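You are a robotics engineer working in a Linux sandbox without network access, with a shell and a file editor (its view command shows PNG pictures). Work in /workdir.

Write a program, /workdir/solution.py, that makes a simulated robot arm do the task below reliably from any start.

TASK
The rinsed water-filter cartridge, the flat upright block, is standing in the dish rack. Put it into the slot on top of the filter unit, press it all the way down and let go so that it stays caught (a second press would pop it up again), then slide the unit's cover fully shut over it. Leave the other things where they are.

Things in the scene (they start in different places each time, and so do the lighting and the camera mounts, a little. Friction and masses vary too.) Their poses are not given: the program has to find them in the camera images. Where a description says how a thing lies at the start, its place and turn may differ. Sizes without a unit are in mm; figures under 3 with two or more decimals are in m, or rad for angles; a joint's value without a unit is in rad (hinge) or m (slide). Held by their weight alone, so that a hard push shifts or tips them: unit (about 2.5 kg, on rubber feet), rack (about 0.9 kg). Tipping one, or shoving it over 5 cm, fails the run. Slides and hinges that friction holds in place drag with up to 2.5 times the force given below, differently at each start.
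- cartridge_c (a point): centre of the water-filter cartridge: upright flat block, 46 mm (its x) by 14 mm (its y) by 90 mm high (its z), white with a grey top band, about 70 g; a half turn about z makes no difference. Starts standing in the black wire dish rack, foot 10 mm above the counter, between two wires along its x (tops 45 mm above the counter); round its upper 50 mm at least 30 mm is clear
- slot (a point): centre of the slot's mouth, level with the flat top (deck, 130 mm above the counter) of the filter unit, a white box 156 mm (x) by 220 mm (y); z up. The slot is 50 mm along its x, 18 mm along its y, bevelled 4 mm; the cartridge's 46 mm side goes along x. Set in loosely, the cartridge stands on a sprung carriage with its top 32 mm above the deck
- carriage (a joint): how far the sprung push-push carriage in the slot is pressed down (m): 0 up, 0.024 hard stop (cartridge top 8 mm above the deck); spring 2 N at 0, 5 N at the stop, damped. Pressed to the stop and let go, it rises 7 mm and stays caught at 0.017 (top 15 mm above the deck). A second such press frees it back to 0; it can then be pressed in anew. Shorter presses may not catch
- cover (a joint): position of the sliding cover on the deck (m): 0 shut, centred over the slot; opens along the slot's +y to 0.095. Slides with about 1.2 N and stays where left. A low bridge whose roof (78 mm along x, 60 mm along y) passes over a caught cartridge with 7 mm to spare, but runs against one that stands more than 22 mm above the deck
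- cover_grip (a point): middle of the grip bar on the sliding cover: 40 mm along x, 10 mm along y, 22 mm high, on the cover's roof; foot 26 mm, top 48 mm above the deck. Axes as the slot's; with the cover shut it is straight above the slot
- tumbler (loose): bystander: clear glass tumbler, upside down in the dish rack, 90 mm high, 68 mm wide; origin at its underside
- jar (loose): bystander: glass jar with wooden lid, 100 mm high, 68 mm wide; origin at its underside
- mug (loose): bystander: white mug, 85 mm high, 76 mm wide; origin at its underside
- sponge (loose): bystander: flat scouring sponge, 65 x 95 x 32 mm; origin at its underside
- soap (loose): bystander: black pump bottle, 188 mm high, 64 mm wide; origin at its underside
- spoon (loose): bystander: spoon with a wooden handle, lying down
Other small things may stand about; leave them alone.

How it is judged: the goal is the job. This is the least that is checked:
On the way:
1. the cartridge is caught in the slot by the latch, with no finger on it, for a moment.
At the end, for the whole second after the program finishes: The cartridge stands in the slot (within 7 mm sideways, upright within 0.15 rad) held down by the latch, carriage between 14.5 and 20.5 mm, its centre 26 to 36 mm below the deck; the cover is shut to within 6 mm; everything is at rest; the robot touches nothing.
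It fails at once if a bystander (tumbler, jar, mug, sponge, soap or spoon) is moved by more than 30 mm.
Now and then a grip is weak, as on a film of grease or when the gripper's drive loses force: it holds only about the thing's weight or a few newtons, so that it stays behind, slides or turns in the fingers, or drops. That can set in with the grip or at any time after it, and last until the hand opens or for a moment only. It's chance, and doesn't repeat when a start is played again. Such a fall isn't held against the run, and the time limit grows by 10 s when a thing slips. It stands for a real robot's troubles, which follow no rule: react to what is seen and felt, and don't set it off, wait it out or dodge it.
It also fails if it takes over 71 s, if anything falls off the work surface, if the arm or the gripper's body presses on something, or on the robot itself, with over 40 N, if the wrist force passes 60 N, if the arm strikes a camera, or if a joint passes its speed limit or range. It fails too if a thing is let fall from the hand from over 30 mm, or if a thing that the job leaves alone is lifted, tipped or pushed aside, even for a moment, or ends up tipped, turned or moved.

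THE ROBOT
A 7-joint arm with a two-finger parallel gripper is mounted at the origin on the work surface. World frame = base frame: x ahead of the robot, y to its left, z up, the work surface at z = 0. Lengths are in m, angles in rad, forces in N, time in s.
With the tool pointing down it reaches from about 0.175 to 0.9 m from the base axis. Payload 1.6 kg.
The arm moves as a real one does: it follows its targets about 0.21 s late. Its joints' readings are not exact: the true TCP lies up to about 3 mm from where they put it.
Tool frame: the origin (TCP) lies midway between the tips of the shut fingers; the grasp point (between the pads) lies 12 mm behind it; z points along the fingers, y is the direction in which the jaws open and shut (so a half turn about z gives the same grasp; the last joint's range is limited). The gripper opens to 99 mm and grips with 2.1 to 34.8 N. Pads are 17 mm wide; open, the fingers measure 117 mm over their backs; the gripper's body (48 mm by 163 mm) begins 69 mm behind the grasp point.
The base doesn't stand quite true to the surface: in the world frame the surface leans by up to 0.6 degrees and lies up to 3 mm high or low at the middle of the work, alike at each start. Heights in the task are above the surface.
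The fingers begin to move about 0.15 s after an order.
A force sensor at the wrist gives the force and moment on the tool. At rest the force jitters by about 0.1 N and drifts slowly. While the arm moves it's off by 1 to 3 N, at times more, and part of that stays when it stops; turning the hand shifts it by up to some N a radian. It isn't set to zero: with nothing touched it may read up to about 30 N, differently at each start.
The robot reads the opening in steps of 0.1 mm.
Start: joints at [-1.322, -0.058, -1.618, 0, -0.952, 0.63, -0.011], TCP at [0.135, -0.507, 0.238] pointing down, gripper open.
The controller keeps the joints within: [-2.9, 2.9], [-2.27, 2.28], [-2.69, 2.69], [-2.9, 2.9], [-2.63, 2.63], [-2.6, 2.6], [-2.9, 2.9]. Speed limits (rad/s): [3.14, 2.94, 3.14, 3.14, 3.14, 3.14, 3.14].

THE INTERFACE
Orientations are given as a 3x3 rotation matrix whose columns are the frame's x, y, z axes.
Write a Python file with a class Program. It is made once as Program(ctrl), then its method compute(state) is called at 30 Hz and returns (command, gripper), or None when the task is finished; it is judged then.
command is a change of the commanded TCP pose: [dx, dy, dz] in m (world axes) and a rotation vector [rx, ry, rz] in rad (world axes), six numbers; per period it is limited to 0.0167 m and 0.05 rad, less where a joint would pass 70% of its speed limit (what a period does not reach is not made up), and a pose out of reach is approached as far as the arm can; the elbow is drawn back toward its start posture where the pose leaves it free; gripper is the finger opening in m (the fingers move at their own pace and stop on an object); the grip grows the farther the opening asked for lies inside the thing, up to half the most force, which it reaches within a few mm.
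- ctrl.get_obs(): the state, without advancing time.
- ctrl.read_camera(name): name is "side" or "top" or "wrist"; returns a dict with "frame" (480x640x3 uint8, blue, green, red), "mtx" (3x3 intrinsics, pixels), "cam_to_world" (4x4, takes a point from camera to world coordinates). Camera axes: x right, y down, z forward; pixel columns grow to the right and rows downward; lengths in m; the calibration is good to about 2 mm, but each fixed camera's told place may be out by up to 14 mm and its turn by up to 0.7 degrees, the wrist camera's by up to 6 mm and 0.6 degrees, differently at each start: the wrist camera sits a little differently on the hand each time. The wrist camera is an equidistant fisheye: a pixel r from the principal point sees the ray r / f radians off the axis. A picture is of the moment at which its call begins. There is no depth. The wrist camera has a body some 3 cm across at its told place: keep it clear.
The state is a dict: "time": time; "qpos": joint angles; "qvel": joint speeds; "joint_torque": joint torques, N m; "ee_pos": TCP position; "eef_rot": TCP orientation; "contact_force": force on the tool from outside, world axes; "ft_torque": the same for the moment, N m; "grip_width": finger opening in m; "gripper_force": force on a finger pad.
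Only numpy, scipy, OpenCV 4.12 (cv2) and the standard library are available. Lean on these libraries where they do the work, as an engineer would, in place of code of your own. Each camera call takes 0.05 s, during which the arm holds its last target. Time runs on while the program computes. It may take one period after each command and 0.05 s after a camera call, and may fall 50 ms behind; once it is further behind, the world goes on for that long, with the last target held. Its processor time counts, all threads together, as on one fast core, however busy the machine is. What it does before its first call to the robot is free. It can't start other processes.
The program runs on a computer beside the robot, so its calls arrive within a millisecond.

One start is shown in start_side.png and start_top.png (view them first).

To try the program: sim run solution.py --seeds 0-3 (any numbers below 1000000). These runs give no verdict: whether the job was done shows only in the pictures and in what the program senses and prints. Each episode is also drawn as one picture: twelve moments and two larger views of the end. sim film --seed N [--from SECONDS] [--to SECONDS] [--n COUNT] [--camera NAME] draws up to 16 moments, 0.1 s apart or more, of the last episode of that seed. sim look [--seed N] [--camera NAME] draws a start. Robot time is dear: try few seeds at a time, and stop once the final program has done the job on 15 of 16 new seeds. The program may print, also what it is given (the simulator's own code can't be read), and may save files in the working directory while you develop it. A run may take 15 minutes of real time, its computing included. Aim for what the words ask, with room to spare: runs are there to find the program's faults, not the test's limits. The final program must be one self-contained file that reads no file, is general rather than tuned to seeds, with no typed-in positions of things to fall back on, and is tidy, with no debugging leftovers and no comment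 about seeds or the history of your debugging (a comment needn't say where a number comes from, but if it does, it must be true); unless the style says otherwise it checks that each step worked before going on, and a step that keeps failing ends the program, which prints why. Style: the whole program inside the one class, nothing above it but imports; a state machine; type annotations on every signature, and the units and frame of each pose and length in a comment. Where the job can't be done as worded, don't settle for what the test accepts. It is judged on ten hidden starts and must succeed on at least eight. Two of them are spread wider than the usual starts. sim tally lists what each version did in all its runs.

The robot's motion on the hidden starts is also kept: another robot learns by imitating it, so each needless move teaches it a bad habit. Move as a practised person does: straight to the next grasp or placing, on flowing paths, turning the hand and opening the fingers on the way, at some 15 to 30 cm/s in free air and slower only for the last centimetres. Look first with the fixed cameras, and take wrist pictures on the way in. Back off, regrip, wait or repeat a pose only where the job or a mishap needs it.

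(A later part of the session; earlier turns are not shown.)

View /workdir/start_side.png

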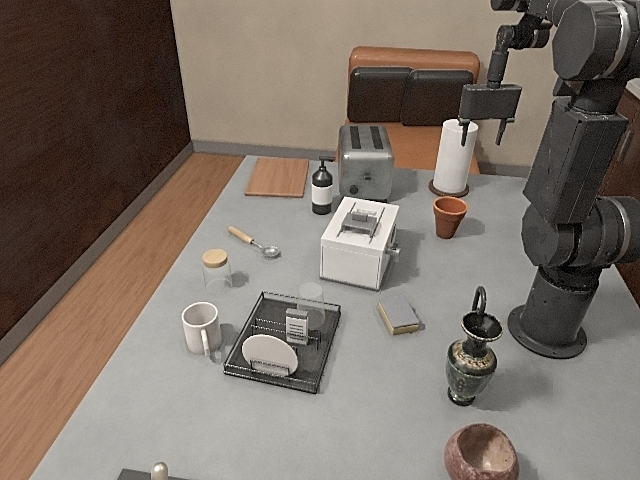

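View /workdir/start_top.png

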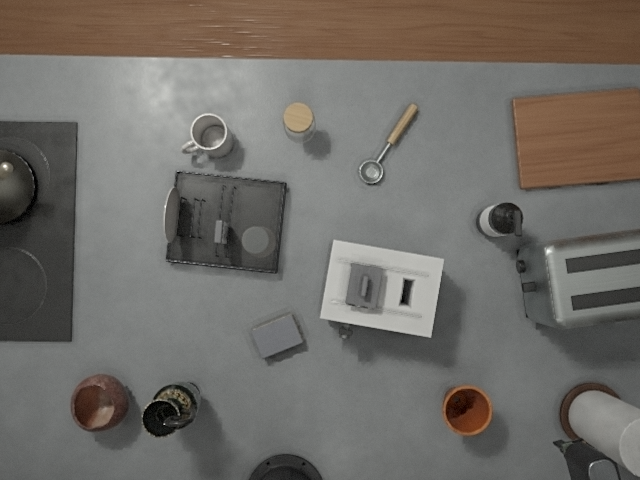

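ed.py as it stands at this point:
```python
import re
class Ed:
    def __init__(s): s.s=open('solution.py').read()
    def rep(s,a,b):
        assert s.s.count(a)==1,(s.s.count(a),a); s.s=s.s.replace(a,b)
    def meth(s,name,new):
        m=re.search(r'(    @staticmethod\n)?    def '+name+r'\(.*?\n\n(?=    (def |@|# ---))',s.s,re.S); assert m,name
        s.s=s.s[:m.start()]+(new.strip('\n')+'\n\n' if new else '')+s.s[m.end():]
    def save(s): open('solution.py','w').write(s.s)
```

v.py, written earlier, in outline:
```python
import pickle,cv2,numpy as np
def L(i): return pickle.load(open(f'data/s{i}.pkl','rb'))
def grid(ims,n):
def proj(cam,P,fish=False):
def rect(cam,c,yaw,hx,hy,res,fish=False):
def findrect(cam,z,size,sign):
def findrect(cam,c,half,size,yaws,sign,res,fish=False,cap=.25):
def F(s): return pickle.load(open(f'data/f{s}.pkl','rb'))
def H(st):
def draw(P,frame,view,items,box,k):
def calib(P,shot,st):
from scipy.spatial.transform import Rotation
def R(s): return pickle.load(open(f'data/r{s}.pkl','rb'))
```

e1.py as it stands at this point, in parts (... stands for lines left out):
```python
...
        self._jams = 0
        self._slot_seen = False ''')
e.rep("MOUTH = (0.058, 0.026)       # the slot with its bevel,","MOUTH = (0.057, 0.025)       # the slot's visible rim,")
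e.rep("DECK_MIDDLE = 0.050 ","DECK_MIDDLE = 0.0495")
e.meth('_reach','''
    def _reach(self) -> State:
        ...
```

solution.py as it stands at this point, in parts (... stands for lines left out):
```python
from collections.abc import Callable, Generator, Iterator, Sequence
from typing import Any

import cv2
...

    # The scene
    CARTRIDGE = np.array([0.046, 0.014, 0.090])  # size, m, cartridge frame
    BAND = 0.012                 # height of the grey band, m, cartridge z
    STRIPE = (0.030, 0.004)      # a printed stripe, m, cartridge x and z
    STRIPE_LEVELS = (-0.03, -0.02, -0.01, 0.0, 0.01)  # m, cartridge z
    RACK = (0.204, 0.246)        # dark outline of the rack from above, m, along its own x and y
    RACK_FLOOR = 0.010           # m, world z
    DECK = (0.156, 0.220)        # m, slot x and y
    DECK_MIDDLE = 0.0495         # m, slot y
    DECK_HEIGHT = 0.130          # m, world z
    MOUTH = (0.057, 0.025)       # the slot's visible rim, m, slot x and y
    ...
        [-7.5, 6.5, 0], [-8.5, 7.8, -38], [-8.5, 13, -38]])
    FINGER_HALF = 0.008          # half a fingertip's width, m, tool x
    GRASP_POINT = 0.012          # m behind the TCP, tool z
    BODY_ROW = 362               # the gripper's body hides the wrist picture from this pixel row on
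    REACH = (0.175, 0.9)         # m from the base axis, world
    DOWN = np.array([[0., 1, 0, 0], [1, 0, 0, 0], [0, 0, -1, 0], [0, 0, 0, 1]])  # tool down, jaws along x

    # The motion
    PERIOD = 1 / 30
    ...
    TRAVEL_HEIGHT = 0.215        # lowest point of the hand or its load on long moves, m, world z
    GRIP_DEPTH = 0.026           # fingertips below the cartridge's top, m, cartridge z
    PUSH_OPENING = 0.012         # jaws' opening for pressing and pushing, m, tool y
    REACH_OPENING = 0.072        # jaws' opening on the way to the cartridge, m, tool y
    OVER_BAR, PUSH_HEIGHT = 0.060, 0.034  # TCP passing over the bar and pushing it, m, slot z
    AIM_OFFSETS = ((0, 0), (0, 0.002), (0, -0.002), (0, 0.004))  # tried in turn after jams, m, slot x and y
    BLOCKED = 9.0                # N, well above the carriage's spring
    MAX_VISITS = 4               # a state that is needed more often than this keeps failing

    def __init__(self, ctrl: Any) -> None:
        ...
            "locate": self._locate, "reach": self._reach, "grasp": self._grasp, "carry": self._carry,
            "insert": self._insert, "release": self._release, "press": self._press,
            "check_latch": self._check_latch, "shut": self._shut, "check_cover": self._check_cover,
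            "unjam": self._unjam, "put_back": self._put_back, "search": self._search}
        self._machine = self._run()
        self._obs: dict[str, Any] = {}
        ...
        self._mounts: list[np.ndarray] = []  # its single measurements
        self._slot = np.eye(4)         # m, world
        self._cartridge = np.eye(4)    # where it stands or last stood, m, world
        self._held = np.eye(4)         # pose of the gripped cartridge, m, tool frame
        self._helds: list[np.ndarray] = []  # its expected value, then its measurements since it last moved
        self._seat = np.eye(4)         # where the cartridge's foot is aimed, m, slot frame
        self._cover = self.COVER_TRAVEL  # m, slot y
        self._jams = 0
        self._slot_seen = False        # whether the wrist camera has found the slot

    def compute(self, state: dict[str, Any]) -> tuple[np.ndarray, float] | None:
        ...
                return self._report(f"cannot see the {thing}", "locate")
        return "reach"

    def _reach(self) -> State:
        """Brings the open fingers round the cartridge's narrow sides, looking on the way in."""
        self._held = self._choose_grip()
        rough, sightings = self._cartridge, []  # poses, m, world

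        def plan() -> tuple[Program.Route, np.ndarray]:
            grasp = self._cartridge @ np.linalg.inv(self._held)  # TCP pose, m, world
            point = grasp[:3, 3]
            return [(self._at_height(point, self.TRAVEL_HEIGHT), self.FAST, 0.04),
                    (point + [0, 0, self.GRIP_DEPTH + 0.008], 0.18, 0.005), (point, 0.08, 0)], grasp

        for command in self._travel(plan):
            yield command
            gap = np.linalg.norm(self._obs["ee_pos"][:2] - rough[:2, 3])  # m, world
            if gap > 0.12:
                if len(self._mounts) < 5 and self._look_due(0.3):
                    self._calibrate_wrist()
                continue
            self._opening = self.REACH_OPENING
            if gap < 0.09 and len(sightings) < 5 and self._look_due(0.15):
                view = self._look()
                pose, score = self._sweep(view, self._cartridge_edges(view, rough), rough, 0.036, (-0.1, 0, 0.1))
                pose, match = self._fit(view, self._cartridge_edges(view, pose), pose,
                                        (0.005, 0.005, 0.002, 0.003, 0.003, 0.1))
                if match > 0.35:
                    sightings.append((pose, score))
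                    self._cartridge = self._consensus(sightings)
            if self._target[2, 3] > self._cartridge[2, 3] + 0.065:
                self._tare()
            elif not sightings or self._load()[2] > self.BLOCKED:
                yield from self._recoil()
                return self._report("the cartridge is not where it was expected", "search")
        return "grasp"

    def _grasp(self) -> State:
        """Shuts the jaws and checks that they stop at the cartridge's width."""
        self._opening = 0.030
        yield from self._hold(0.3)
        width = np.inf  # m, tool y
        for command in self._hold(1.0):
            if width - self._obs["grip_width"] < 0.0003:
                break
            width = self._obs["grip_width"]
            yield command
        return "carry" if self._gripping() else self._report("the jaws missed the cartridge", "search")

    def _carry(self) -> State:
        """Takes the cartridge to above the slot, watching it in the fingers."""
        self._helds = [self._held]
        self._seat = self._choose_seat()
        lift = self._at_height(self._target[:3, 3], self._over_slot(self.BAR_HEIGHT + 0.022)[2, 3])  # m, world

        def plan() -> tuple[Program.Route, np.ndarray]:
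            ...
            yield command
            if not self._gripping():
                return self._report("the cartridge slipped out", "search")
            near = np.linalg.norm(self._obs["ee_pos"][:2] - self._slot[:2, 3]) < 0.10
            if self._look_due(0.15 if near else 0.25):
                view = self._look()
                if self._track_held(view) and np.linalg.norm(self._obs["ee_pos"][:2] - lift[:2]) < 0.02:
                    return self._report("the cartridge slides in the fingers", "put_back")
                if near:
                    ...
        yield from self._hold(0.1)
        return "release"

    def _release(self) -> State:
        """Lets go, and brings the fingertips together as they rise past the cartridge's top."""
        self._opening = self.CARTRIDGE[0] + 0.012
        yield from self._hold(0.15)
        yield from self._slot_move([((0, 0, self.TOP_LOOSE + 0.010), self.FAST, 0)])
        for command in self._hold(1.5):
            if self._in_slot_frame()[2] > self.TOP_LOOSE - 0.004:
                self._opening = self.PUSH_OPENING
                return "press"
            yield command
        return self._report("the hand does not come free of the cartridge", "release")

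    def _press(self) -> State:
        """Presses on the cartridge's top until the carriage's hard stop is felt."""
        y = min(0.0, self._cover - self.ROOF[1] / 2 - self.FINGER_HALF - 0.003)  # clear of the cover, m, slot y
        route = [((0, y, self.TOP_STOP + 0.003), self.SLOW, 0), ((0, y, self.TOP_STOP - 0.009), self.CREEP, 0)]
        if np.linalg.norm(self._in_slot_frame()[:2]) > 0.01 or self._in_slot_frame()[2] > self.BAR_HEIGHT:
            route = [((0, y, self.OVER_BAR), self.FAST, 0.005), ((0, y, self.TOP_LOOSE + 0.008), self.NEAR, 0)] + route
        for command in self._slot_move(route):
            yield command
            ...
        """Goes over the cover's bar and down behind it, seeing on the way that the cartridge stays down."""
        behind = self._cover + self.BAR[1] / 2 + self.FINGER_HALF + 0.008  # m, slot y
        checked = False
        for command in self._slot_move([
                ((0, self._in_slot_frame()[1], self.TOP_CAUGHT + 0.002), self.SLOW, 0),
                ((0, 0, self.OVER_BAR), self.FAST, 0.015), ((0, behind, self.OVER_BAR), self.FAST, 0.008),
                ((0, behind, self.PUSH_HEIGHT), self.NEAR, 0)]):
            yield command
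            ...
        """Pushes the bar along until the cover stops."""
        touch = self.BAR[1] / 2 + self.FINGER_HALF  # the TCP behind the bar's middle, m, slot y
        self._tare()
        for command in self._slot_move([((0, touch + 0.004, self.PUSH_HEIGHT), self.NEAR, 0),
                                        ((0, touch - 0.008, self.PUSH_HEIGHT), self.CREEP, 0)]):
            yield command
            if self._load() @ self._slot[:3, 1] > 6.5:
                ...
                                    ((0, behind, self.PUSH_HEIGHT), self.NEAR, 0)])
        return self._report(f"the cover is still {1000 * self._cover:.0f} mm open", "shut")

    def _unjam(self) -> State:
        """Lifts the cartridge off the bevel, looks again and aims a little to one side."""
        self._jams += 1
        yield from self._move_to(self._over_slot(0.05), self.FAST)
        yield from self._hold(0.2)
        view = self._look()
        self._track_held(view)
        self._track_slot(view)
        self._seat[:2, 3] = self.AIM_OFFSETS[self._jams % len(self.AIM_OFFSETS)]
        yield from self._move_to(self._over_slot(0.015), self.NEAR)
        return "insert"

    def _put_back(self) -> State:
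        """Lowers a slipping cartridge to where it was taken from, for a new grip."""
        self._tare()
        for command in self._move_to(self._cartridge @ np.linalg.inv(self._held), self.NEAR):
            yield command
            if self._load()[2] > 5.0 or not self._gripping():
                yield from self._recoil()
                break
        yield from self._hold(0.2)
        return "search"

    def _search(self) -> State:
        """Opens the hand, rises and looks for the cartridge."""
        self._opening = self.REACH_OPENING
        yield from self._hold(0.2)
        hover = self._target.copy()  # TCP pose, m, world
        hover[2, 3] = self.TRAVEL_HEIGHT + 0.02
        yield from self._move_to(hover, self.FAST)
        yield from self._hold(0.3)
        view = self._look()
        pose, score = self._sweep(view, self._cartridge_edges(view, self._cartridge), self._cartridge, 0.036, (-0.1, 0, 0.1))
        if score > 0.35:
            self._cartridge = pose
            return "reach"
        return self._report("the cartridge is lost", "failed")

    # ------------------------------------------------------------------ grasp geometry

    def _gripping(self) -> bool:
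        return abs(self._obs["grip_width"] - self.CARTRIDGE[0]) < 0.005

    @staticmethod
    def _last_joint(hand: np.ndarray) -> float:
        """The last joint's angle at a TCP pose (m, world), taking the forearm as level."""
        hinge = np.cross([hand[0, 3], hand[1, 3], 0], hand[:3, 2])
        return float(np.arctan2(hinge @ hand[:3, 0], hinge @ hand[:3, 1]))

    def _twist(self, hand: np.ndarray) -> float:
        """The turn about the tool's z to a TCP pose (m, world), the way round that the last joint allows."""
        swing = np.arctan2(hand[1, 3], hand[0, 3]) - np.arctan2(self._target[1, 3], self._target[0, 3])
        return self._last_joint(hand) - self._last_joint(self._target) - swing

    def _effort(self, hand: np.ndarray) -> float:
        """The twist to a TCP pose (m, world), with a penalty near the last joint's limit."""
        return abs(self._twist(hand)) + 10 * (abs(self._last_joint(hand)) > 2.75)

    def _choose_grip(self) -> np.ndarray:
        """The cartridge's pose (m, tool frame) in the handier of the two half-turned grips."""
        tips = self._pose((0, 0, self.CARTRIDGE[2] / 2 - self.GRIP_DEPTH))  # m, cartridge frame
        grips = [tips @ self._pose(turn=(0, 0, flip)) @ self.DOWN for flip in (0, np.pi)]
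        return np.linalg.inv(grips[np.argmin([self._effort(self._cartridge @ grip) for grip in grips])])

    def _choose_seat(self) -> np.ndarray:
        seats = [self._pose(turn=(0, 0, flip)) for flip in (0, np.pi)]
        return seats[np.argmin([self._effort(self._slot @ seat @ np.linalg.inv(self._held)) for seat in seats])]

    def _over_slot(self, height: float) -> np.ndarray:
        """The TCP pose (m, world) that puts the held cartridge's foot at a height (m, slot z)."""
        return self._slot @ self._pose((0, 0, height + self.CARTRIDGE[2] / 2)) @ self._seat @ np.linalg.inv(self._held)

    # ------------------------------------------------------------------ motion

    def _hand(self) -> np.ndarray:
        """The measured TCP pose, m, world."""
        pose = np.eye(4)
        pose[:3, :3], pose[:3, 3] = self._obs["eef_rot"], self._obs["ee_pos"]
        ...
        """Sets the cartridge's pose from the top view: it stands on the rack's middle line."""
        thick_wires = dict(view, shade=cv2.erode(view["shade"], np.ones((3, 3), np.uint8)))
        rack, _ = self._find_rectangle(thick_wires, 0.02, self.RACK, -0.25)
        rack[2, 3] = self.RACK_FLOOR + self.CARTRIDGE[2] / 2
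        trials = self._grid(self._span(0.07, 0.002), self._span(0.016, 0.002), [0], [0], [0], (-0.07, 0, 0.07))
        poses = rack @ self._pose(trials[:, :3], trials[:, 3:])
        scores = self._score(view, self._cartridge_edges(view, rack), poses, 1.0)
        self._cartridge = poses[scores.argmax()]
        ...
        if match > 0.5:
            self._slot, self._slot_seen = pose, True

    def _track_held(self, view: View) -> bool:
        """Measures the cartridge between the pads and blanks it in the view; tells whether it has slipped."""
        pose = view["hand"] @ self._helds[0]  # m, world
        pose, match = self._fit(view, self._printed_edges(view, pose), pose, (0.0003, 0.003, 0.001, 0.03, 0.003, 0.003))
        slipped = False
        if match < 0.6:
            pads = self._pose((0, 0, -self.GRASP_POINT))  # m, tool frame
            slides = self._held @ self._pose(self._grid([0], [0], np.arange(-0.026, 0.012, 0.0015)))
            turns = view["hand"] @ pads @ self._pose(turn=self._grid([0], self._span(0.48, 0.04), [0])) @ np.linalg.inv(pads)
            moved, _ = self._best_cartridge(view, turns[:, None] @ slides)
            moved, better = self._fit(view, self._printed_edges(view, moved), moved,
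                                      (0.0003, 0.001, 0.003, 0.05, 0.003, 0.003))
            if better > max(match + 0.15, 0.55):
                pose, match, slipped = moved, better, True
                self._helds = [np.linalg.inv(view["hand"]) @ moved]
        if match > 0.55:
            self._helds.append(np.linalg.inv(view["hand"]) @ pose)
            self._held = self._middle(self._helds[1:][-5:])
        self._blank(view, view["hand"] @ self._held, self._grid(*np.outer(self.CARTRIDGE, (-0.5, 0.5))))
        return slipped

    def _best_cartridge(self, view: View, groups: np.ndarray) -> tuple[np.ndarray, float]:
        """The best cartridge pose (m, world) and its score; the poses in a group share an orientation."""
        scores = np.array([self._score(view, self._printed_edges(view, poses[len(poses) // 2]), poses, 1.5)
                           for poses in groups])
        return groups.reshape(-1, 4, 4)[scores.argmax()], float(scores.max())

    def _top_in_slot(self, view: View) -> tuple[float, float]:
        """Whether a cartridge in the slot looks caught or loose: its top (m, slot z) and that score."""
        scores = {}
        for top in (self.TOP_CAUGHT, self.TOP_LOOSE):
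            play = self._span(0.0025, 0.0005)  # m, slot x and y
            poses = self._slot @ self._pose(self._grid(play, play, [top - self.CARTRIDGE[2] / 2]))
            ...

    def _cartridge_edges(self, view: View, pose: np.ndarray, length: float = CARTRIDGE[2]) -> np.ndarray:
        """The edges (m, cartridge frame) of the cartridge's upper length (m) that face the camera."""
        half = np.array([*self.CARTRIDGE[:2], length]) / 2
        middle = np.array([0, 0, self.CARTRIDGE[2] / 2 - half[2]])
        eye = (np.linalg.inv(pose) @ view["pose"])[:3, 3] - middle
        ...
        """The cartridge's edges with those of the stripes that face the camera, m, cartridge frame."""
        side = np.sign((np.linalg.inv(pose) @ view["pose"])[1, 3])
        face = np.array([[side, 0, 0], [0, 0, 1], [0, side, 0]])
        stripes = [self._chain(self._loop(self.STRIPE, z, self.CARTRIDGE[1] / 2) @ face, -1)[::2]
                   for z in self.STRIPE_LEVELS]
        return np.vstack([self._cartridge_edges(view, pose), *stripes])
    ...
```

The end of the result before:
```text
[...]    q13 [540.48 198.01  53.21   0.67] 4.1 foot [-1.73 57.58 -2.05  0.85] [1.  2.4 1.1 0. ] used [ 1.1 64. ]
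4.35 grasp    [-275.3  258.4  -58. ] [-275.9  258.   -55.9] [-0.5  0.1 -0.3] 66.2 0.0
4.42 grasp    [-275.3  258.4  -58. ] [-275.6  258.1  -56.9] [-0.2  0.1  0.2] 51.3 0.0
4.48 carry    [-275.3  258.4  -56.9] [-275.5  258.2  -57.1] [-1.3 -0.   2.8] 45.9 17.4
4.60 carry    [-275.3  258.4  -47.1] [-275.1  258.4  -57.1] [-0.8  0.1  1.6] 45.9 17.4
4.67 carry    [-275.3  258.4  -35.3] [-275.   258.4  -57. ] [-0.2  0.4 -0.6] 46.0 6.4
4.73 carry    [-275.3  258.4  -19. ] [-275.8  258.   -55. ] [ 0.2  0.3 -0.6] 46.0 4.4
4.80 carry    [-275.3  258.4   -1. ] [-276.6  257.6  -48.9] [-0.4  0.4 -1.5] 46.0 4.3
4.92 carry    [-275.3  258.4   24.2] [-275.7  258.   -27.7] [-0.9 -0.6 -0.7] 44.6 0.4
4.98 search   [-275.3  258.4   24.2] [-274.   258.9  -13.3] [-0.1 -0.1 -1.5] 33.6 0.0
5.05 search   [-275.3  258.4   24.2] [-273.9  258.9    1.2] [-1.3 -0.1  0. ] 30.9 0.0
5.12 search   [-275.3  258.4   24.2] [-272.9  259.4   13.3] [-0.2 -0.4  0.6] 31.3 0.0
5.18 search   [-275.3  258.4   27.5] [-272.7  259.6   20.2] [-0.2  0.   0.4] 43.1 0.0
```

```bash
cd /workdir; cat > e2.py <<'E'
from ed import Ed
e=Ed()
e.rep("DECK_MIDDLE = 0.0495","DECK_MIDDLE = 0.050 ")
e.rep("    BAND = 0.012 ","    OUTLINE = np.array([0.0445, 0.013, 0.090])   # the box that its rounded edges look like, likewise\n    BAND = 0.012 ")
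e.rep("half = np.array([*self.CARTRIDGE[:2], length]) / 2","half = np.array([*self.OUTLINE[:2], length]) / 2")
e.rep("z, self.CARTRIDGE[1] / 2) @ face","z, self.OUTLINE[1] / 2) @ face")
e.rep("MAX_VISITS = 4 ","MAX_VISITS = 7 ")
e.rep("    REACH_OPENING = 0.072        # jaws' opening on the way to the cartridge, m, tool y\n","""    WIDE, NARROW = 0.026, 0.012  # jaws' play round the cartridge when reaching and letting go, m, tool y
    SLANT = 0.78                 # the most that the hand leans over the deck, rad
    LAY_PLACE = -0.038           # centre of a cartridge laid on the deck for a new grip, m, slot y
    SEARCH_HEIGHT = 0.27         # TCP, m, world z
""")
e.rep("    BODY_ROW = ","    CAMERA = (-0.083, 0, -0.150)  # the wrist camera's place, m, tool frame\n    BODY_ROW = ")
e.rep("((0, 0), (0, 0.002), (0, -0.002), (0, 0.004))  # tried in turn after jams, m, slot x and y","""(              # tried in turn after jams, m, slot x and y
        (0, 0), (0, 0.0025), (0, -0.0025), (0.0025, 0), (-0.0025, 0), (0, 0.005), (0, -0.005))""")
e.rep('''"unjam": self._unjam, "put_back": self._put_back, "search": self._search}''','''"unjam": self._unjam, "put_back": self._put_back, "search": self._search, "lay_down": self._lay_down}''')
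e.rep('''        self._held = np.eye(4)  ''','''        self._rack = np.eye(4)         # its middle, m, world
        self._pick = np.eye(4)         # TCP pose at the last grasp, m, world
        self._held = np.eye(4)  ''')
e.rep("its expected value, then its measurements since it last moved","its measurements since it last moved")
e.meth('_reach','''
    def _reach(self) -> State:
        """Brings the open fingers round the cartridge, looking on the way in."""
        self._held = self._choose_grip()
        rough, sightings = self._cartridge, []  # poses, m, world
        height = self.TRAVEL_HEIGHT if self._gap_to(rough) > 0.03 else self._target[2, 3] - 0.01  # m, world z

        def plan() -> tuple[Program.Route, np.ndarray]:
            grasp = self._cartridge @ np.linalg.inv(self._held)  # TCP pose, m, world
            point = grasp[:3, 3]
            return [(self._at_height(point, height), self.FAST, 0.04),
                    (point + [0, 0, self.GRIP_DEPTH + 0.008], 0.18 if self._standing() else 0.08, 0.005),
                    (point, 0.08 if self._standing() else 0.04, 0)], grasp

        for command in self._travel(plan):
            yield command
            if self._gap_to(rough) > 0.12:
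                if len(self._mounts) < 5 and self._look_due(0.3):
                    self._calibrate_wrist()
                continue
            self._opening = self._held_width() + self.WIDE
            if self._gap_to(rough) < 0.09 and len(sightings) < 5 and self._look_due(0.15):
                pose, score = self._find_near(self._look(), rough)
                if score > 0.25:
                    sightings.append((pose, score))
                    self._cartridge = self._consensus(sightings)
            if self._target[2, 3] > self._cartridge[2, 3] + (0.065 if self._standing() else 0.1):
                self._tare()
            elif not sightings or self._load()[2] > self.BLOCKED:
                self._misses += 1
                yield from self._recoil()
                return self._report("the way to the cartridge is blocked" if sightings else "lost sight of it", "search")
        return "grasp"
''')
e.rep("        self._jams = 0\n","        self._jams = self._misses = 0  # failed insertions and failed reaches so far\n")
e.meth('_grasp','''
    def _grasp(self) -> State:
        """Shuts the jaws and checks that they stop at the cartridge's width."""
        self._opening = max(self._held_width() - 0.016, 0.0)
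        yield from self._hold(0.3)
        width = np.inf  # m, tool y
        for command in self._hold(1.0):
            if width - self._obs["grip_width"] < 0.0003:
                break
            width = self._obs["grip_width"]
            yield command
        if not self._gripping():
            self._misses += 1
            return self._report("the jaws missed the cartridge", "search")
        self._pick, self._helds = self._target.copy(), []
        return "carry" if -self._held[2, 2] > np.cos(self.SLANT + 0.05) else "lay_down"
''')
e.rep("        self._helds = [self._held]\n        self._seat","        self._seat")
e.rep('''            near = np.linalg.norm(self._obs["ee_pos"][:2] - self._slot[:2, 3]) < 0.10''','''            near = self._gap_to(self._slot) < 0.10''')
e.rep('''np.linalg.norm(self._obs["ee_pos"][:2] - lift[:2]) < 0.02:''','''self._gap_to(self._pick) < 0.02 and not near:''')
e.meth('_release','''
    def _release(self) -> State:
        """Lets go, and brings the fingertips together as they rise past the cartridge's top."""
        self._opening = self._held_width() + self.NARROW
        yield from self._hold(0.15)
        clear = self._target.copy()  # TCP pose, m, world
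        clear[2, 3] = self._slot[2, 3] + self.TOP_LOOSE + 0.010 + self.FINGER_HALF * abs(clear[2, 0])
        yield from self._move_to(clear, self.FAST)
        for command in self._hold(1.5):
            if self._obs["ee_pos"][2] > clear[2, 3] - 0.012:
                self._opening = self.PUSH_OPENING
                return "press"
            yield command
        return self._report("the hand does not come free of the cartridge", "release")
''')
e.rep('''        if np.linalg.norm(self._in_slot_frame()[:2]) > 0.01 or self._in_slot_frame()[2] > self.BAR_HEIGHT:''',
'''        if self._gap_to(self._slot) > 0.006 or self._turn_to(self._along_slot())[1] > 0.08:''')
e.meth('_slot_move','''
    def _slot_move(self, route: Sequence[tuple[ArrayLike, float, float]]) -> Iterator[np.ndarray]:
        """Follows a route whose points are in the slot frame (m), tool down and jaws along the slot."""
        hand = self._along_slot()

        def plan() -> tuple[Program.Route, np.ndarray]:
            return [((self._slot @ self._pose(point))[:3, 3], speed, radius) for point, speed, radius in route], hand

        return self._travel(plan)
''')
e.meth('_unjam','''
    def _unjam(self) -> State:
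        """Lifts the cartridge off the bevel and looks again; unless it had slipped, aims a little aside."""
        yield from self._move_to(self._over_slot(0.05), self.FAST)
        yield from self._hold(0.2)
        if not self._gripping():
            return self._report("the cartridge slipped out", "search")
        view = self._look()
        if not self._track_held(view) and self._slot_seen:
            self._jams += 1
            self._seat[:2, 3] = self.AIM_OFFSETS[self._jams % len(self.AIM_OFFSETS)]
        self._track_slot(view)
        yield from self._move_to(self._over_slot(0.015), self.NEAR)
        return "insert"
''')
e.meth('_put_back','''
    def _put_back(self) -> State:
        """Lowers a sliding cartridge to where it was taken from, and grips it anew."""
        def plan() -> tuple[Program.Route, np.ndarray]:
            return [(above, self.NEAR, 0.002), (down[:3, 3], self.NEAR, 0)], down

        down = self._cartridge @ np.linalg.inv(self._held)  # TCP pose, m, world
        above = self._at_height(down[:3, 3], max(self._obs["ee_pos"][2], down[2, 3]))  # m, world
        yield from self._recoil()
        self._tare()
        for command in chain(self._travel(plan), self._hold(0.25)):
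            yield command
            if self._load()[2] > 5.0 or not self._gripping():
                yield from self._recoil()
                break
        if not self._gripping() or self._obs["ee_pos"][2] > down[2, 3] + self.GRIP_DEPTH:
            return self._report("the cartridge did not get back to its place", "search")
        return (yield from self._regrip(self._pick))

    def _lay_down(self) -> State:
        """Lays a fallen cartridge on the deck, band toward the cover, to grip its top end at a slant."""
        jaws = self._held_jaws()  # cartridge frame
        lying = []                # the cartridge's poses with either side up, m, world
        for side in (jaws, -jaws):
            pose = self._pose((0, self.LAY_PLACE, (self.CARTRIDGE[:2].sum() - self._held_width()) / 2))
            pose[:3, :3] = side, (0, 0, 1), np.cross(side, (0, 0, 1))
            lying.append(self._slot @ pose)
        lay = np.linalg.inv(self._slot) @ lying[np.argmin([pose[2, :3] @ self._held[2, :3] for pose in lying])]
        height = self.TRAVEL_HEIGHT + 0.04  # m, world z
        lift = self._at_height(self._target[:3, 3], height)  # m, world

        def plan() -> tuple[Program.Route, np.ndarray]:
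            hand = self._slot @ lay @ np.linalg.inv(self._held)  # TCP pose, m, world
            point = hand[:3, 3]
            return [(lift, 0.18, 0.03), (self._at_height(point, height), self.FAST, 0.02),
                    (point + [0, 0, 0.012], self.NEAR, 0.002), (point - [0, 0, 0.012], 0.02, 0)], hand

        for command in self._travel(plan, turn_leg=1):
            yield command
            if not self._gripping():
                return self._report("the cartridge slipped out", "search")
            if self._velocity[2] > -0.001 or self._obs["ee_pos"][2] > plan()[1][2, 3] + 0.02:
                self._tare()
                if self._look_due(0.3):
                    view = self._look()
                    self._track_held(view)
                    if self._gap_to(self._slot) < 0.10:
                        self._track_slot(view)
            elif self._load()[2] > 3.0:
                break
        yield from self._recoil()
        self._cartridge = self._slot @ lay
        tips = (0, self.LAY_PLACE + self.CARTRIDGE[2] / 2 - 0.020, max(lay[2, 3], 0.0075))  # m, slot frame
        upright = np.linalg.inv(self._slot) @ self._along_slot()  # TCP pose, m, slot frame
        return (yield from self._regrip(self._slot @ self._pose(tips, (-self.SLANT, 0, 0)) @ upright))

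    def _regrip(self, hand: np.ndarray) -> State:
        """Opens the jaws round the resting cartridge and moves to a new TCP pose (m, world) on it."""
        self._opening = self._held_width() + self.NARROW
        yield from self._hold(0.3)
        yield from self._move_to(hand, 0.08)
        self._held = np.linalg.inv(hand) @ self._cartridge
        return "grasp"
''')
e.rep("from typing import Any","from itertools import chain\nfrom typing import Any")
e.meth('_search','''
    def _search(self) -> State:
        """Opens the hand and looks for the cartridge: below the hand, then round the unit and the rack."""
        self._opening = self._held_width() + self.NARROW
        yield from self._hold(0.25)
        at_slot = self._gap_to(self._slot) < 0.03
        hover = self._target.copy()  # TCP pose, m, world
        if self._gap_to(self._cartridge) < 0.03 and self._standing():
            hover[2, 3] = max(hover[2, 3], self._cartridge[2, 3] + 0.11)
            yield from chain(self._move_to(hover, self.FAST), self._hold(0.15))
            pose, score = self._find_near(self._look(), self._cartridge)
            if score > 0.5:
                self._cartridge = pose
                return "reach"
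        hover[2, 3] = self.SEARCH_HEIGHT
        yield from self._move_to(hover, self.FAST)
        self._opening = 0.099
        around = self._apply(self._slot, np.array([[0, -0.1, 0], [-0.15, 0.05, 0], [0, 0.25, 0], [0.13, 0.05, 0]]))
        for place in (hover[:3, 3], self._rack[:3, 3], *around):  # m, world
            yield from self._move_to(self._facing_down(self._at_height(place, self.SEARCH_HEIGHT), self._search_jaws(place)),
                                     self.FAST)
            yield from self._hold(0.4)
            view = self._look()
            sightings = [self._find_near(view, self._cartridge), *self._find_by_stripes(view)]
            scores = [self._score(view, self._printed_edges(view, pose), pose[None], 1.5)[0] for pose, _ in sightings]
            if max(scores) > 0.33:
                self._cartridge = sightings[np.argmax(scores)][0]
                return "reach"
            if at_slot and self._gap_to(self._slot) < 0.03:
                top, score = self._top_in_slot(view)
                if score > 0.35:
                    self._opening = self.PUSH_OPENING
                    return "press" if top == self.TOP_LOOSE else "check_latch"
        return self._report("the cartridge is nowhere to be seen", "failed")
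''')
e.rep('''self._move_to(self._facing_down(self._at_height(place, self.SEARCH_HEIGHT), self._search_jaws(place)),
                                     self.FAST)
            yield from self._hold(0.4)''','''chain(self._move_to(min(hands, key=self._effort), self.FAST), self._hold(0.4))''')
e.rep('''*around):  # m, world
''','''*around):  # m, world
            hands = self._hands_at(self._at_height(place, self.SEARCH_HEIGHT), self._target[:3, 1] * [1, 1, 0])
''')
e.rep('''        for command in self._slot_move([
                ((0, self._in_slot_frame()[1], self.TOP_CAUGHT + 0.002), self.SLOW, 0),
''','''        _, y, z = self._in_slot_frame()
        for command in self._slot_move([
                ((0, y, max(z, self.TOP_CAUGHT + 0.002)), self.SLOW, 0),
''')
e.meth('_gripping','''
    def _held_jaws(self) -> np.ndarray:
        """The cartridge's axis (cartridge frame) that lies along the jaws' travel."""
        return np.eye(3)[np.abs(self._held[1, :3]).argmax()]

    def _held_width(self) -> float:
        """The cartridge's size between the pads, m, tool y."""
        return float(self._held_jaws() @ self.CARTRIDGE)

    def _gripping(self) -> bool:
        return abs(self._obs["grip_width"] - self._held_width()) < 0.005

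    def _standing(self) -> bool:
        return self._cartridge[2, 2] > 0.95

    def _gap_to(self, pose: np.ndarray) -> float:
        """The level distance from the TCP to a pose, both in m, world."""
        return float(np.linalg.norm(self._obs["ee_pos"][:2] - pose[:2, 3]))

    def _hands_at(self, point: np.ndarray, jaws: np.ndarray) -> list[np.ndarray]:
        """The two most downward TCP poses at a point (m, world) with the jaws along a direction (world)."""
        hands = [self._pose(point), self._pose(point)]
        for hand, sign in zip(hands, (1, -1)):
            y = sign * self._split(jaws)[0]
            x = self._split(np.cross(y, (0, 0, -1)))[0]
            hand[:3, :3] = np.column_stack([x, y, np.cross(x, y)])
        return hands

    def _along_slot(self) -> np.ndarray:
        """The handier downward TCP pose (m, world) at the slot with the jaws along it."""
        return min(self._hands_at(self._slot[:3, 3], self._slot[:3, 0]), key=self._effort)
''')
e.s=e.s.replace("    DOWN = np.array([[0., 1, 0, 0], [1, 0, 0, 0], [0, 0, -1, 0], [0, 0, 0, 1]])  # tool down, jaws along x\n","")
e.meth('_choose_grip','''
    def _choose_grip(self) -> np.ndarray:
        """The cartridge's pose (m, tool frame) in a grip from above, on its narrow sides if they are free."""
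        across, through, axis, centre = self._cartridge[:3].T  # directions and m, world
        beyond = 0.004  # fingertips past the point gripped, m, tool z
        along = np.clip(axis[2] / 0.3 + (0, 1, -1)[self._misses % 3], -1, 1)  # toward the raised end
        point = centre + axis * along * (self.CARTRIDGE[2] / 2 - self.GRIP_DEPTH + beyond)  # m, world
        hands = [hand @ self._pose((0, 0, beyond))
                 for hand in self._hands_at(point, across if abs(across[2]) < 0.7 else through)]
        camera_over_foot = [not self._standing() and hand[:3, 0] @ axis > 0 for hand in hands]
        costs = [self._effort(hand) + 3.5 * awkward for hand, awkward in zip(hands, camera_over_foot)]
        return np.linalg.inv(hands[np.argmin(costs)]) @ self._cartridge
''')
e.meth('_choose_seat','''
    def _choose_seat(self) -> np.ndarray:
        """The cartridge's handier half turn in the slot; a lowered camera has to stay over the deck."""
        seats = self._pose(turn=[(0, 0, 0), (0, 0, np.pi)])
        hands = seats @ np.linalg.inv(self._held)  # TCP poses, m, slot frame
        costs = [self._effort(self._slot @ hand) + 5 * ((hand @ self._pose(self.CAMERA))[1, 3] < -0.13) for hand in hands]
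        return seats[np.argmin(costs)]
''')
e.rep('''        rack[2, 3] = self.RACK_FLOOR + self.CARTRIDGE[2] / 2
''','''        rack[2, 3] = self.RACK_FLOOR + self.CARTRIDGE[2] / 2
        self._rack = rack
''')
e.meth('_track_held','''
    def _track_held(self, view: View) -> bool:
        """Measures the cartridge between the pads and blanks it in the view; tells whether it has slipped."""
        hand = view["hand"]
        pads = self._hands_at(hand[:3, 3] - self.GRASP_POINT * hand[:3, 2], hand[:3, 1])[0]  # m, world; z down
        known = np.linalg.inv(pads) @ hand @ (self._helds[0] if self._helds else self._held)  # m, pads' frame
        spread = (0.0005, 0.0003, 0.004) if self._helds else (0.003, 0.0003, 0.002)            # m, pads' frame
        shifts = (self._grid([0], [0], np.arange(-0.012, 0.027, 0.0015)) if self._helds
                  else self._grid(self._span(0.005, 0.0005), [0], [0]))                        # m, pads' frame
        held, best = None, 0.5
        for turns in ([0.0], self._span(0.48, 0.04)):
            moves = self._pose(shifts) @ self._pose(turn=self._grid([0], turns, [0]))[:, None]
            scores = np.array([self._score(view, self._printed_edges(view, poses[0]), poses, 1.5)
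                               for poses in pads @ moves @ known])
            moved = pads @ moves.reshape(-1, 4, 4)[scores.argmax()]
            edges = self._printed_edges(view, moved @ known)
            edges[:, :6] = self._apply(known, edges[:, :6].reshape(-1, 3)).reshape(-1, 6)
            moved, match = self._fit(view, edges, moved, (*spread, 0.003, 0.03, 0.003))
            if match > best:
                held, best = np.linalg.inv(hand) @ moved @ known, match + 0.1
            if match > 0.7:
                break
        slipped = False
        if held is not None:
            foot = (0, 0, -self.CARTRIDGE[2] / 2, 1)  # m, cartridge frame
            slipped = bool(self._helds) and np.linalg.norm((held - self._helds[0]) @ foot) > 0.005
            self._helds = [held] if slipped else [*self._helds, held]
            self._held = self._middle(self._helds[-3:])
        self._blank(view, hand @ self._held, self._grid(*np.outer(self.CARTRIDGE, (-0.5, 0.5))))
        return slipped
''')
e.meth('_best_cartridge','''
    def _find_near(self, view: View, rough: np.ndarray) -> tuple[np.ndarray, float]:
        """The resting cartridge's pose near a rough one (m, world), and how well it matches."""
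        model = self._cartridge_edges if rough[2, 2] > 0.95 else self._printed_edges
        pose, score = self._sweep(view, model(view, rough), rough, 0.036, (-0.1, 0, 0.1))
        pose, match = self._fit(view, model(view, pose), pose, self._resting_spread(pose))
        return pose, float(np.sqrt(max(score, 0) * match))

    @staticmethod
    def _resting_spread(pose: np.ndarray) -> np.ndarray:
        """A fit's spread for a cartridge pose (m, world): one that rests on a face keeps its height and level."""
        upward = pose[2, :3] ** 2
        if upward.max() < 0.997:
            return np.array([0.005, 0.005, 0.005, 0.05, 0.05, 0.05])
        return np.concatenate([0.005 - 0.003 * upward, 0.003 + 0.1 * upward])

    def _find_by_stripes(self, view: View) -> Iterator[tuple[np.ndarray, float]]:
        """Cartridge poses (m, world) of any attitude that explain stripes in a wrist view, with their matches."""
        half = self.STRIPE[0] / 2  # m, cartridge x
        for corners, gaps in self._stripe_groups(view):
            offsets = (corners - view["mtx"][:2, 2]) / view["mtx"].diagonal()[:2]
            angles = np.linalg.norm(offsets, axis=1, keepdims=True)
            rays = offsets * np.tan(angles) / angles
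            for low, high in zip(self.STRIPE_LEVELS, self.STRIPE_LEVELS[gaps:]):
                face = np.insert([[-half, low], [half, low], [half, high], [-half, high]], 1, -self.OUTLINE[1] / 2, axis=1)
                for seen in (rays, np.roll(rays, 2, axis=0)):
                    _, turns, places, _ = cv2.solvePnPGeneric(face, seen, np.eye(3), None, flags=cv2.SOLVEPNP_IPPE)
                    for turn, place in zip(turns, places):
                        if np.isfinite(turn).all() and np.isfinite(place).all():
                            pose, match = self._settle(view, view["pose"] @ self._pose(place.ravel(), turn.ravel()))
                            if match > 0.5:
                                yield pose, match

    def _settle(self, view: View, pose: np.ndarray) -> tuple[np.ndarray, float]:
        """Refines a cartridge pose (m, world), laying it level on what is below it if that matches as well."""
        for _ in range(2):
            pose, match = self._fit(view, self._printed_edges(view, pose), pose, (0.02, 0.02, 0.02, 0.2, 0.2, 0.2))
        up = np.abs(pose[2, :3]).argmax()
        height = self._floor(pose) + self.CARTRIDGE[up] / 2  # m, world z
        if abs(pose[2, up]) < 0.9 or pose[2, 3] > height + 0.03:
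            return pose, match
        eye, level = view["pose"][:3, 3], pose.copy()  # m, world
        level[:3, 3] = eye + (pose[:3, 3] - eye) * (height - eye[2]) / (pose[2, 3] - eye[2])
        righting = Rotation.align_vectors([0, 0, np.sign(pose[2, up])], pose[:3, up])[0]
        level[:3, :3] = righting.as_matrix() @ pose[:3, :3]
        level, level_match = self._fit(view, self._printed_edges(view, level), level, self._resting_spread(level))
        return (level, level_match) if level_match > match - 0.08 or pose[2, 3] < height - 0.005 else (pose, match)

    def _floor(self, pose: np.ndarray) -> float:
        """The height of the deck, the rack's floor or the counter below a pose, both in m, world."""
        on_deck = (np.linalg.inv(self._slot) @ pose)[:2, 3] - (0, self.DECK_MIDDLE)  # m, slot axes
        in_rack = (np.linalg.inv(self._rack) @ pose)[:2, 3]                          # m, rack's axes
        if (2 * np.abs(on_deck) < self.DECK).all():
            return self._slot[2, 3]
        return self._slot[2, 3] - self.DECK_HEIGHT + self.RACK_FLOOR * (2 * np.abs(in_rack) < self.RACK).all()

    @staticmethod
    def _stripe_groups(view: View) -> list[tuple[np.ndarray, int]]:
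        """Rows of evenly spaced dark bars: the outer bars' ends (pixels, anticlockwise) and the gaps between."""
        shade = np.nan_to_num(view["shade"])
        dark = cv2.morphologyEx(shade, cv2.MORPH_BLACKHAT, np.ones((9, 9), np.uint8))
        groups = {}
        for contrast in (0.1, 0.2, 0.35):
            bars = []
            for contour in cv2.findContours(np.uint8(dark > contrast), cv2.RETR_LIST, cv2.CHAIN_APPROX_SIMPLE)[0]:
                centre, sides, angle = cv2.minAreaRect(contour)
                if 15 < max(sides) < 80 and max(sides) > 3.5 * min(sides):
                    angle = np.radians(angle + 90 * (sides[1] > sides[0]))
                    bars.append([*centre, max(sides) * np.cos(angle), max(sides) * np.sin(angle)])
            centres, spans = np.hsplit(np.reshape(bars, (-1, 4)), 2)
            for centre, span in zip(centres, spans):
                axes = np.array([span, (span[1], -span[0])]).T / (span @ span)  # in lengths of this bar
                places, shapes = (centres - centre) @ axes, np.abs(spans @ axes)
                row = np.flatnonzero((np.abs(places) < (0.5, 0.9)).all(1) & (np.abs(shapes - (1, 0)) < 0.2).all(1))
                row = row[np.argsort(places[row, 1])]
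                gaps = np.diff(places[row, 1])
                if 2 <= len(gaps) <= 4 and 0.1 < gaps.max() < 1.5 * gaps.min():
                    first, last = centres[row[[0, -1]]]
                    corners = np.array([first - span / 2, first + span / 2, last + span / 2, last - span / 2])
                    groups[len(gaps), *np.rint((first + last) / 40)] = (corners, len(gaps))
        return [groups[key] for key in sorted(groups, reverse=True)[:3]]
''')
e.save()
E
python3 e2.py; sed -i 's/P.DOWN@/np.array([[0.,1,0,0],[1,0,0,0],[0,0,-1,0],[0,0,0,1]])@/' pv.py
cat > a4.py <<'E'
from v import *
import time,sys
from solution import Program
class C:
    def read_camera(s,n): return s.p['shot']
    def get_obs(s): return s.p['obs']
c=C();P=Program(c)
def use(p): c.p=p;P._obs=p['obs']
for s in ('p0','p1','p2','q13','flip2'):
    d=R(s);P._mount=d['mount'];P._slot=d['log'][-1]['slot'];P._find_in_rack(P._view(d['pics'][0]['shot'],False));print(s);last=''
    for p in d['pics'][2:]:
        use(p);v=P._look();t=time.time()
        if p['state']=='carry':
            if last!='carry': P._helds=[];P._held=[l for l in d['log'] if l['state']=='grasp'][0]['held']
            r=P._track_held(v);print('  held',r,((P._helds[-1]@[0,0,-.045,1])[:3]*1e3).round(1),len(P._helds),round(time.time()-t,3),'empty',round(P._find_near(v,d['log'][-1]['cart'])[1],2))
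        elif s!='flip2':
            r=[(P._score(v,P._printed_edges(v,k),k[None],1.5)[0],m,list(s6(k).tolist())) for k,m in P._find_by_stripes(v)];t=time.time()-t
            k,m=P._find_near(v,d['log'][-1]['cart'])
            print('  ',p['state'],len(r),np.r_[max(r)].round(2) if r else '',round(t,3),'near',round(m,2),round(P._score(v,P._printed_edges(v,k),k[None],1.5)[0],2))
        last=p['state']
E
python3 a4.py
```

```text
p0
   reach 0  0.004 near 0.73 0.39
   reach 0  0.003 near 0.81 0.35
   reach 0  0.004 near 0.72 0.32
   reach 0  0.003 near 0.71 0.35
   reach 0  0.003 near 0.73 0.42
  held False [ 0.3 -0.2 63.1] 1 0.004 empty 0.39
  held False [-1.1 -0.  61.7] 2 0.003 empty 0.38
  held False [-0.3 -0.2 62.6] 3 0.003 empty 0.39
  held False [-0.2 -0.1 62.7] 4 0.003 empty 0.35
  held False [-0.3 -0.3 62.3] 5 0.003 empty 0.1
  held False [ 0.2 -0.1 62.6] 6 0.003 empty 0.0
  held False [-1.5  0.2 61.1] 7 0.003 empty 0.0
  held False [-1.2  0.1 61.1] 8 0.003 empty 0.0
  held False [-1.  -0.3 60.9] 9 0.003 empty 0.0
  held False [-0.9  0.1 61.1] 10 0.003 empty 0.0
   insert 6 [   0.62    0.8   504.9  -142.7   176.2     0.1     0.      8.5 ] 0.104 near 0.0 0.0
   check_latch 0  0.003 near 0.0 0.0
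   check_cover 0  0.003 near 0.0 0.0
p1
   reach 0  0.003 near 0.77 0.39
   reach 0  0.003 near 0.63 0.3
   reach 0  0.003 near 0.77 0.3
   reach 0  0.003 near 0.75 0.33
   reach 0  0.003 near 0.78 0.38
  held False [ 0.1  0.2 63.8] 1 0.003 empty 0.28
  held False [-0.8  0.4 63.2] 2 0.003 empty 0.32
  held False [-1.2  0.4 62.7] 3 0.003 empty 0.41
  held False [-1.   0.4 62.9] 4 0.003 empty 0.3
  held False [-0.9  0.2 63.1] 5 0.003 empty 0.4
  held False [-0.6  0.2 63.4] 6 0.003 empty 0.45
  held False [-0.6  0.4 63.4] 7 0.003 empty 0.39
  held False [-0.4  0.2 63.5] 8 0.003 empty 0.33
  held False [ 0.1  0.4 63.9] 9 0.003 empty 0.27
   insert 9 [  0.55   0.81 595.2  106.8  180.4   -0.     0.    -4.5 ] 0.107 near 0.09 0.03
   check_latch 0  0.003 near 0.0 0.0
   check_cover 20 [   0.64    0.87  581.7   -59.5    12.2    -8.7  -123.1   123.1 ] 0.114 near 0.0 0.0
p2
   reach 0  0.004 near 0.61 0.4
   reach 0  0.004 near 0.72 0.34
   reach 0  0.004 near 0.85 0.36
   reach 0  0.004 near 0.81 0.44
   reach 0  0.004 near 0.8 0.39
  held False [ 0.5  0.1 63.2] 1 0.021 empty 0.34
  held False [ 0.5  0.2 62.8] 2 0.003 empty 0.36
  held False [ 0.5  0.1 62.9] 3 0.003 empty 0.33
  held False [ 0.4  0.1 62.8] 4 0.003 empty 0.42
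  held False [ 0.2  0.2 62.4] 5 0.003 empty 0.42
  held False [ 0.2  0.2 62.6] 6 0.003 empty 0.37
  held False [ 0.1  0.1 62.3] 7 0.003 empty 0.32
  held False [-1.1  0.4 61. ] 8 0.003 empty 0.22
  held False [ 0.   0.3 62.2] 9 0.003 empty 0.03
  held False [ 0.   0.3 62.1] 10 0.004 empty 0.0
   insert 9 [   0.59    0.78  584.8  -265.1   181.2    -1.4     0.1   -19.9 ] 0.11 near 0.0 0.0
   check_latch 0  0.003 near 0.0 0.0
   check_cover 32 [   0.69    0.93  544.   -438.6    19.6    -5.6   131.2  -119.7 ] 0.176 near 0.02 0.02
q13
   reach 0  0.003 near 0.0 0.0
   reach 0  0.002 near 0.0 0.0
   reach 0  0.002 near 0.0 0.0
   reach 0  0.002 near 0.0 0.0
   reach 0  0.004 near 0.53 0.38
   reach 0  0.003 near 0.64 0.27
   reach 0  0.003 near 0.69 0.3
   reach 0  0.003 near 0.65 0.33
   reach 0  0.004 near 0.63 0.36
  held False [-0.5  0.2 63. ] 1 0.004 empty 0.29
  held False [ 0.2  0.2 63.2] 2 0.003 empty 0.38
  held False [-0.2  0.3 62.9] 3 0.003 empty 0.31
  held False [-0.1  0.3 62.9] 4 0.003 empty 0.44
  held False [-1.2  0.2 61.6] 5 0.003 empty 0.29
  held False [-0.   0.4 62.6] 6 0.003 empty 0.04
  held False [-0.2  0.4 62.4] 7 0.003 empty 0.0
  held False [-0.1  0.3 62.2] 8 0.003 empty 0.0
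  held False [-0.3  0.2 62.3] 9 0.003 empty 0.0
  held False [-0.1  0.3 62.3] 10 0.003 empty 0.0
  held False [-0.3  0.3 62. ] 11 0.003 empty 0.0
  held False [-0.   0.2 62.3] 12 0.003 empty 0.0
  held False [-0.4  0.2 61.9] 13 0.003 empty 0.0
   unjam 7 [   0.6     0.88  627.3  -276.1   229.5     0.3    -0.8    15.2 ] 0.053 near 0.0 0.0
   insert 5 [   0.54    0.72  628.2  -277.4   176.1     0.1     0.     15.3 ] 0.107 near 0.0 0.0
   search 0  0.003 near 0.0 0.0
flip2
  held False [-0.8  0.1 63.3] 1 0.004 empty 0.35
  held True [-1.3  0.3 76.4] 1 0.003 empty 0.31
  held False [-0.3  0.2 63.5] 1 0.004 empty 0.42
  held True [-1.1  0.4 76.5] 1 0.003 empty 0.36
  held False [-0.7  0.1 63.2] 1 0.004 empty 0.44
  held False [-1.1  0.2 63.3] 2 0.003 empty 0.36
  held False [-1.1  0.2 63.1] 3 0.003 empty 0.41
  held False [-0.8  0.2 63.2] 4 0.004 empty 0.37
  held False [-0.8  0.1 63.2] 5 0.003 empty 0.28
  held False [-0.8  0.2 63.1] 6 0.003 empty 0.37
  held False [-0.9  0.2 63.1] 7 0.003 empty 0.26
  held False [-0.9  0.2 63.1] 8 0.003 empty 0.31
  held False [-1.   0.1 63.1] 9 0.003 empty 0.34
  held False [-0.9  0.2 63.2] 10 0.003 empty 0.35
  held False [-1.3  0.1 62.9] 11 0.003 empty 0.32
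  held False [-0.9  0.1 63.2] 12 0.004 empty 0.35
```

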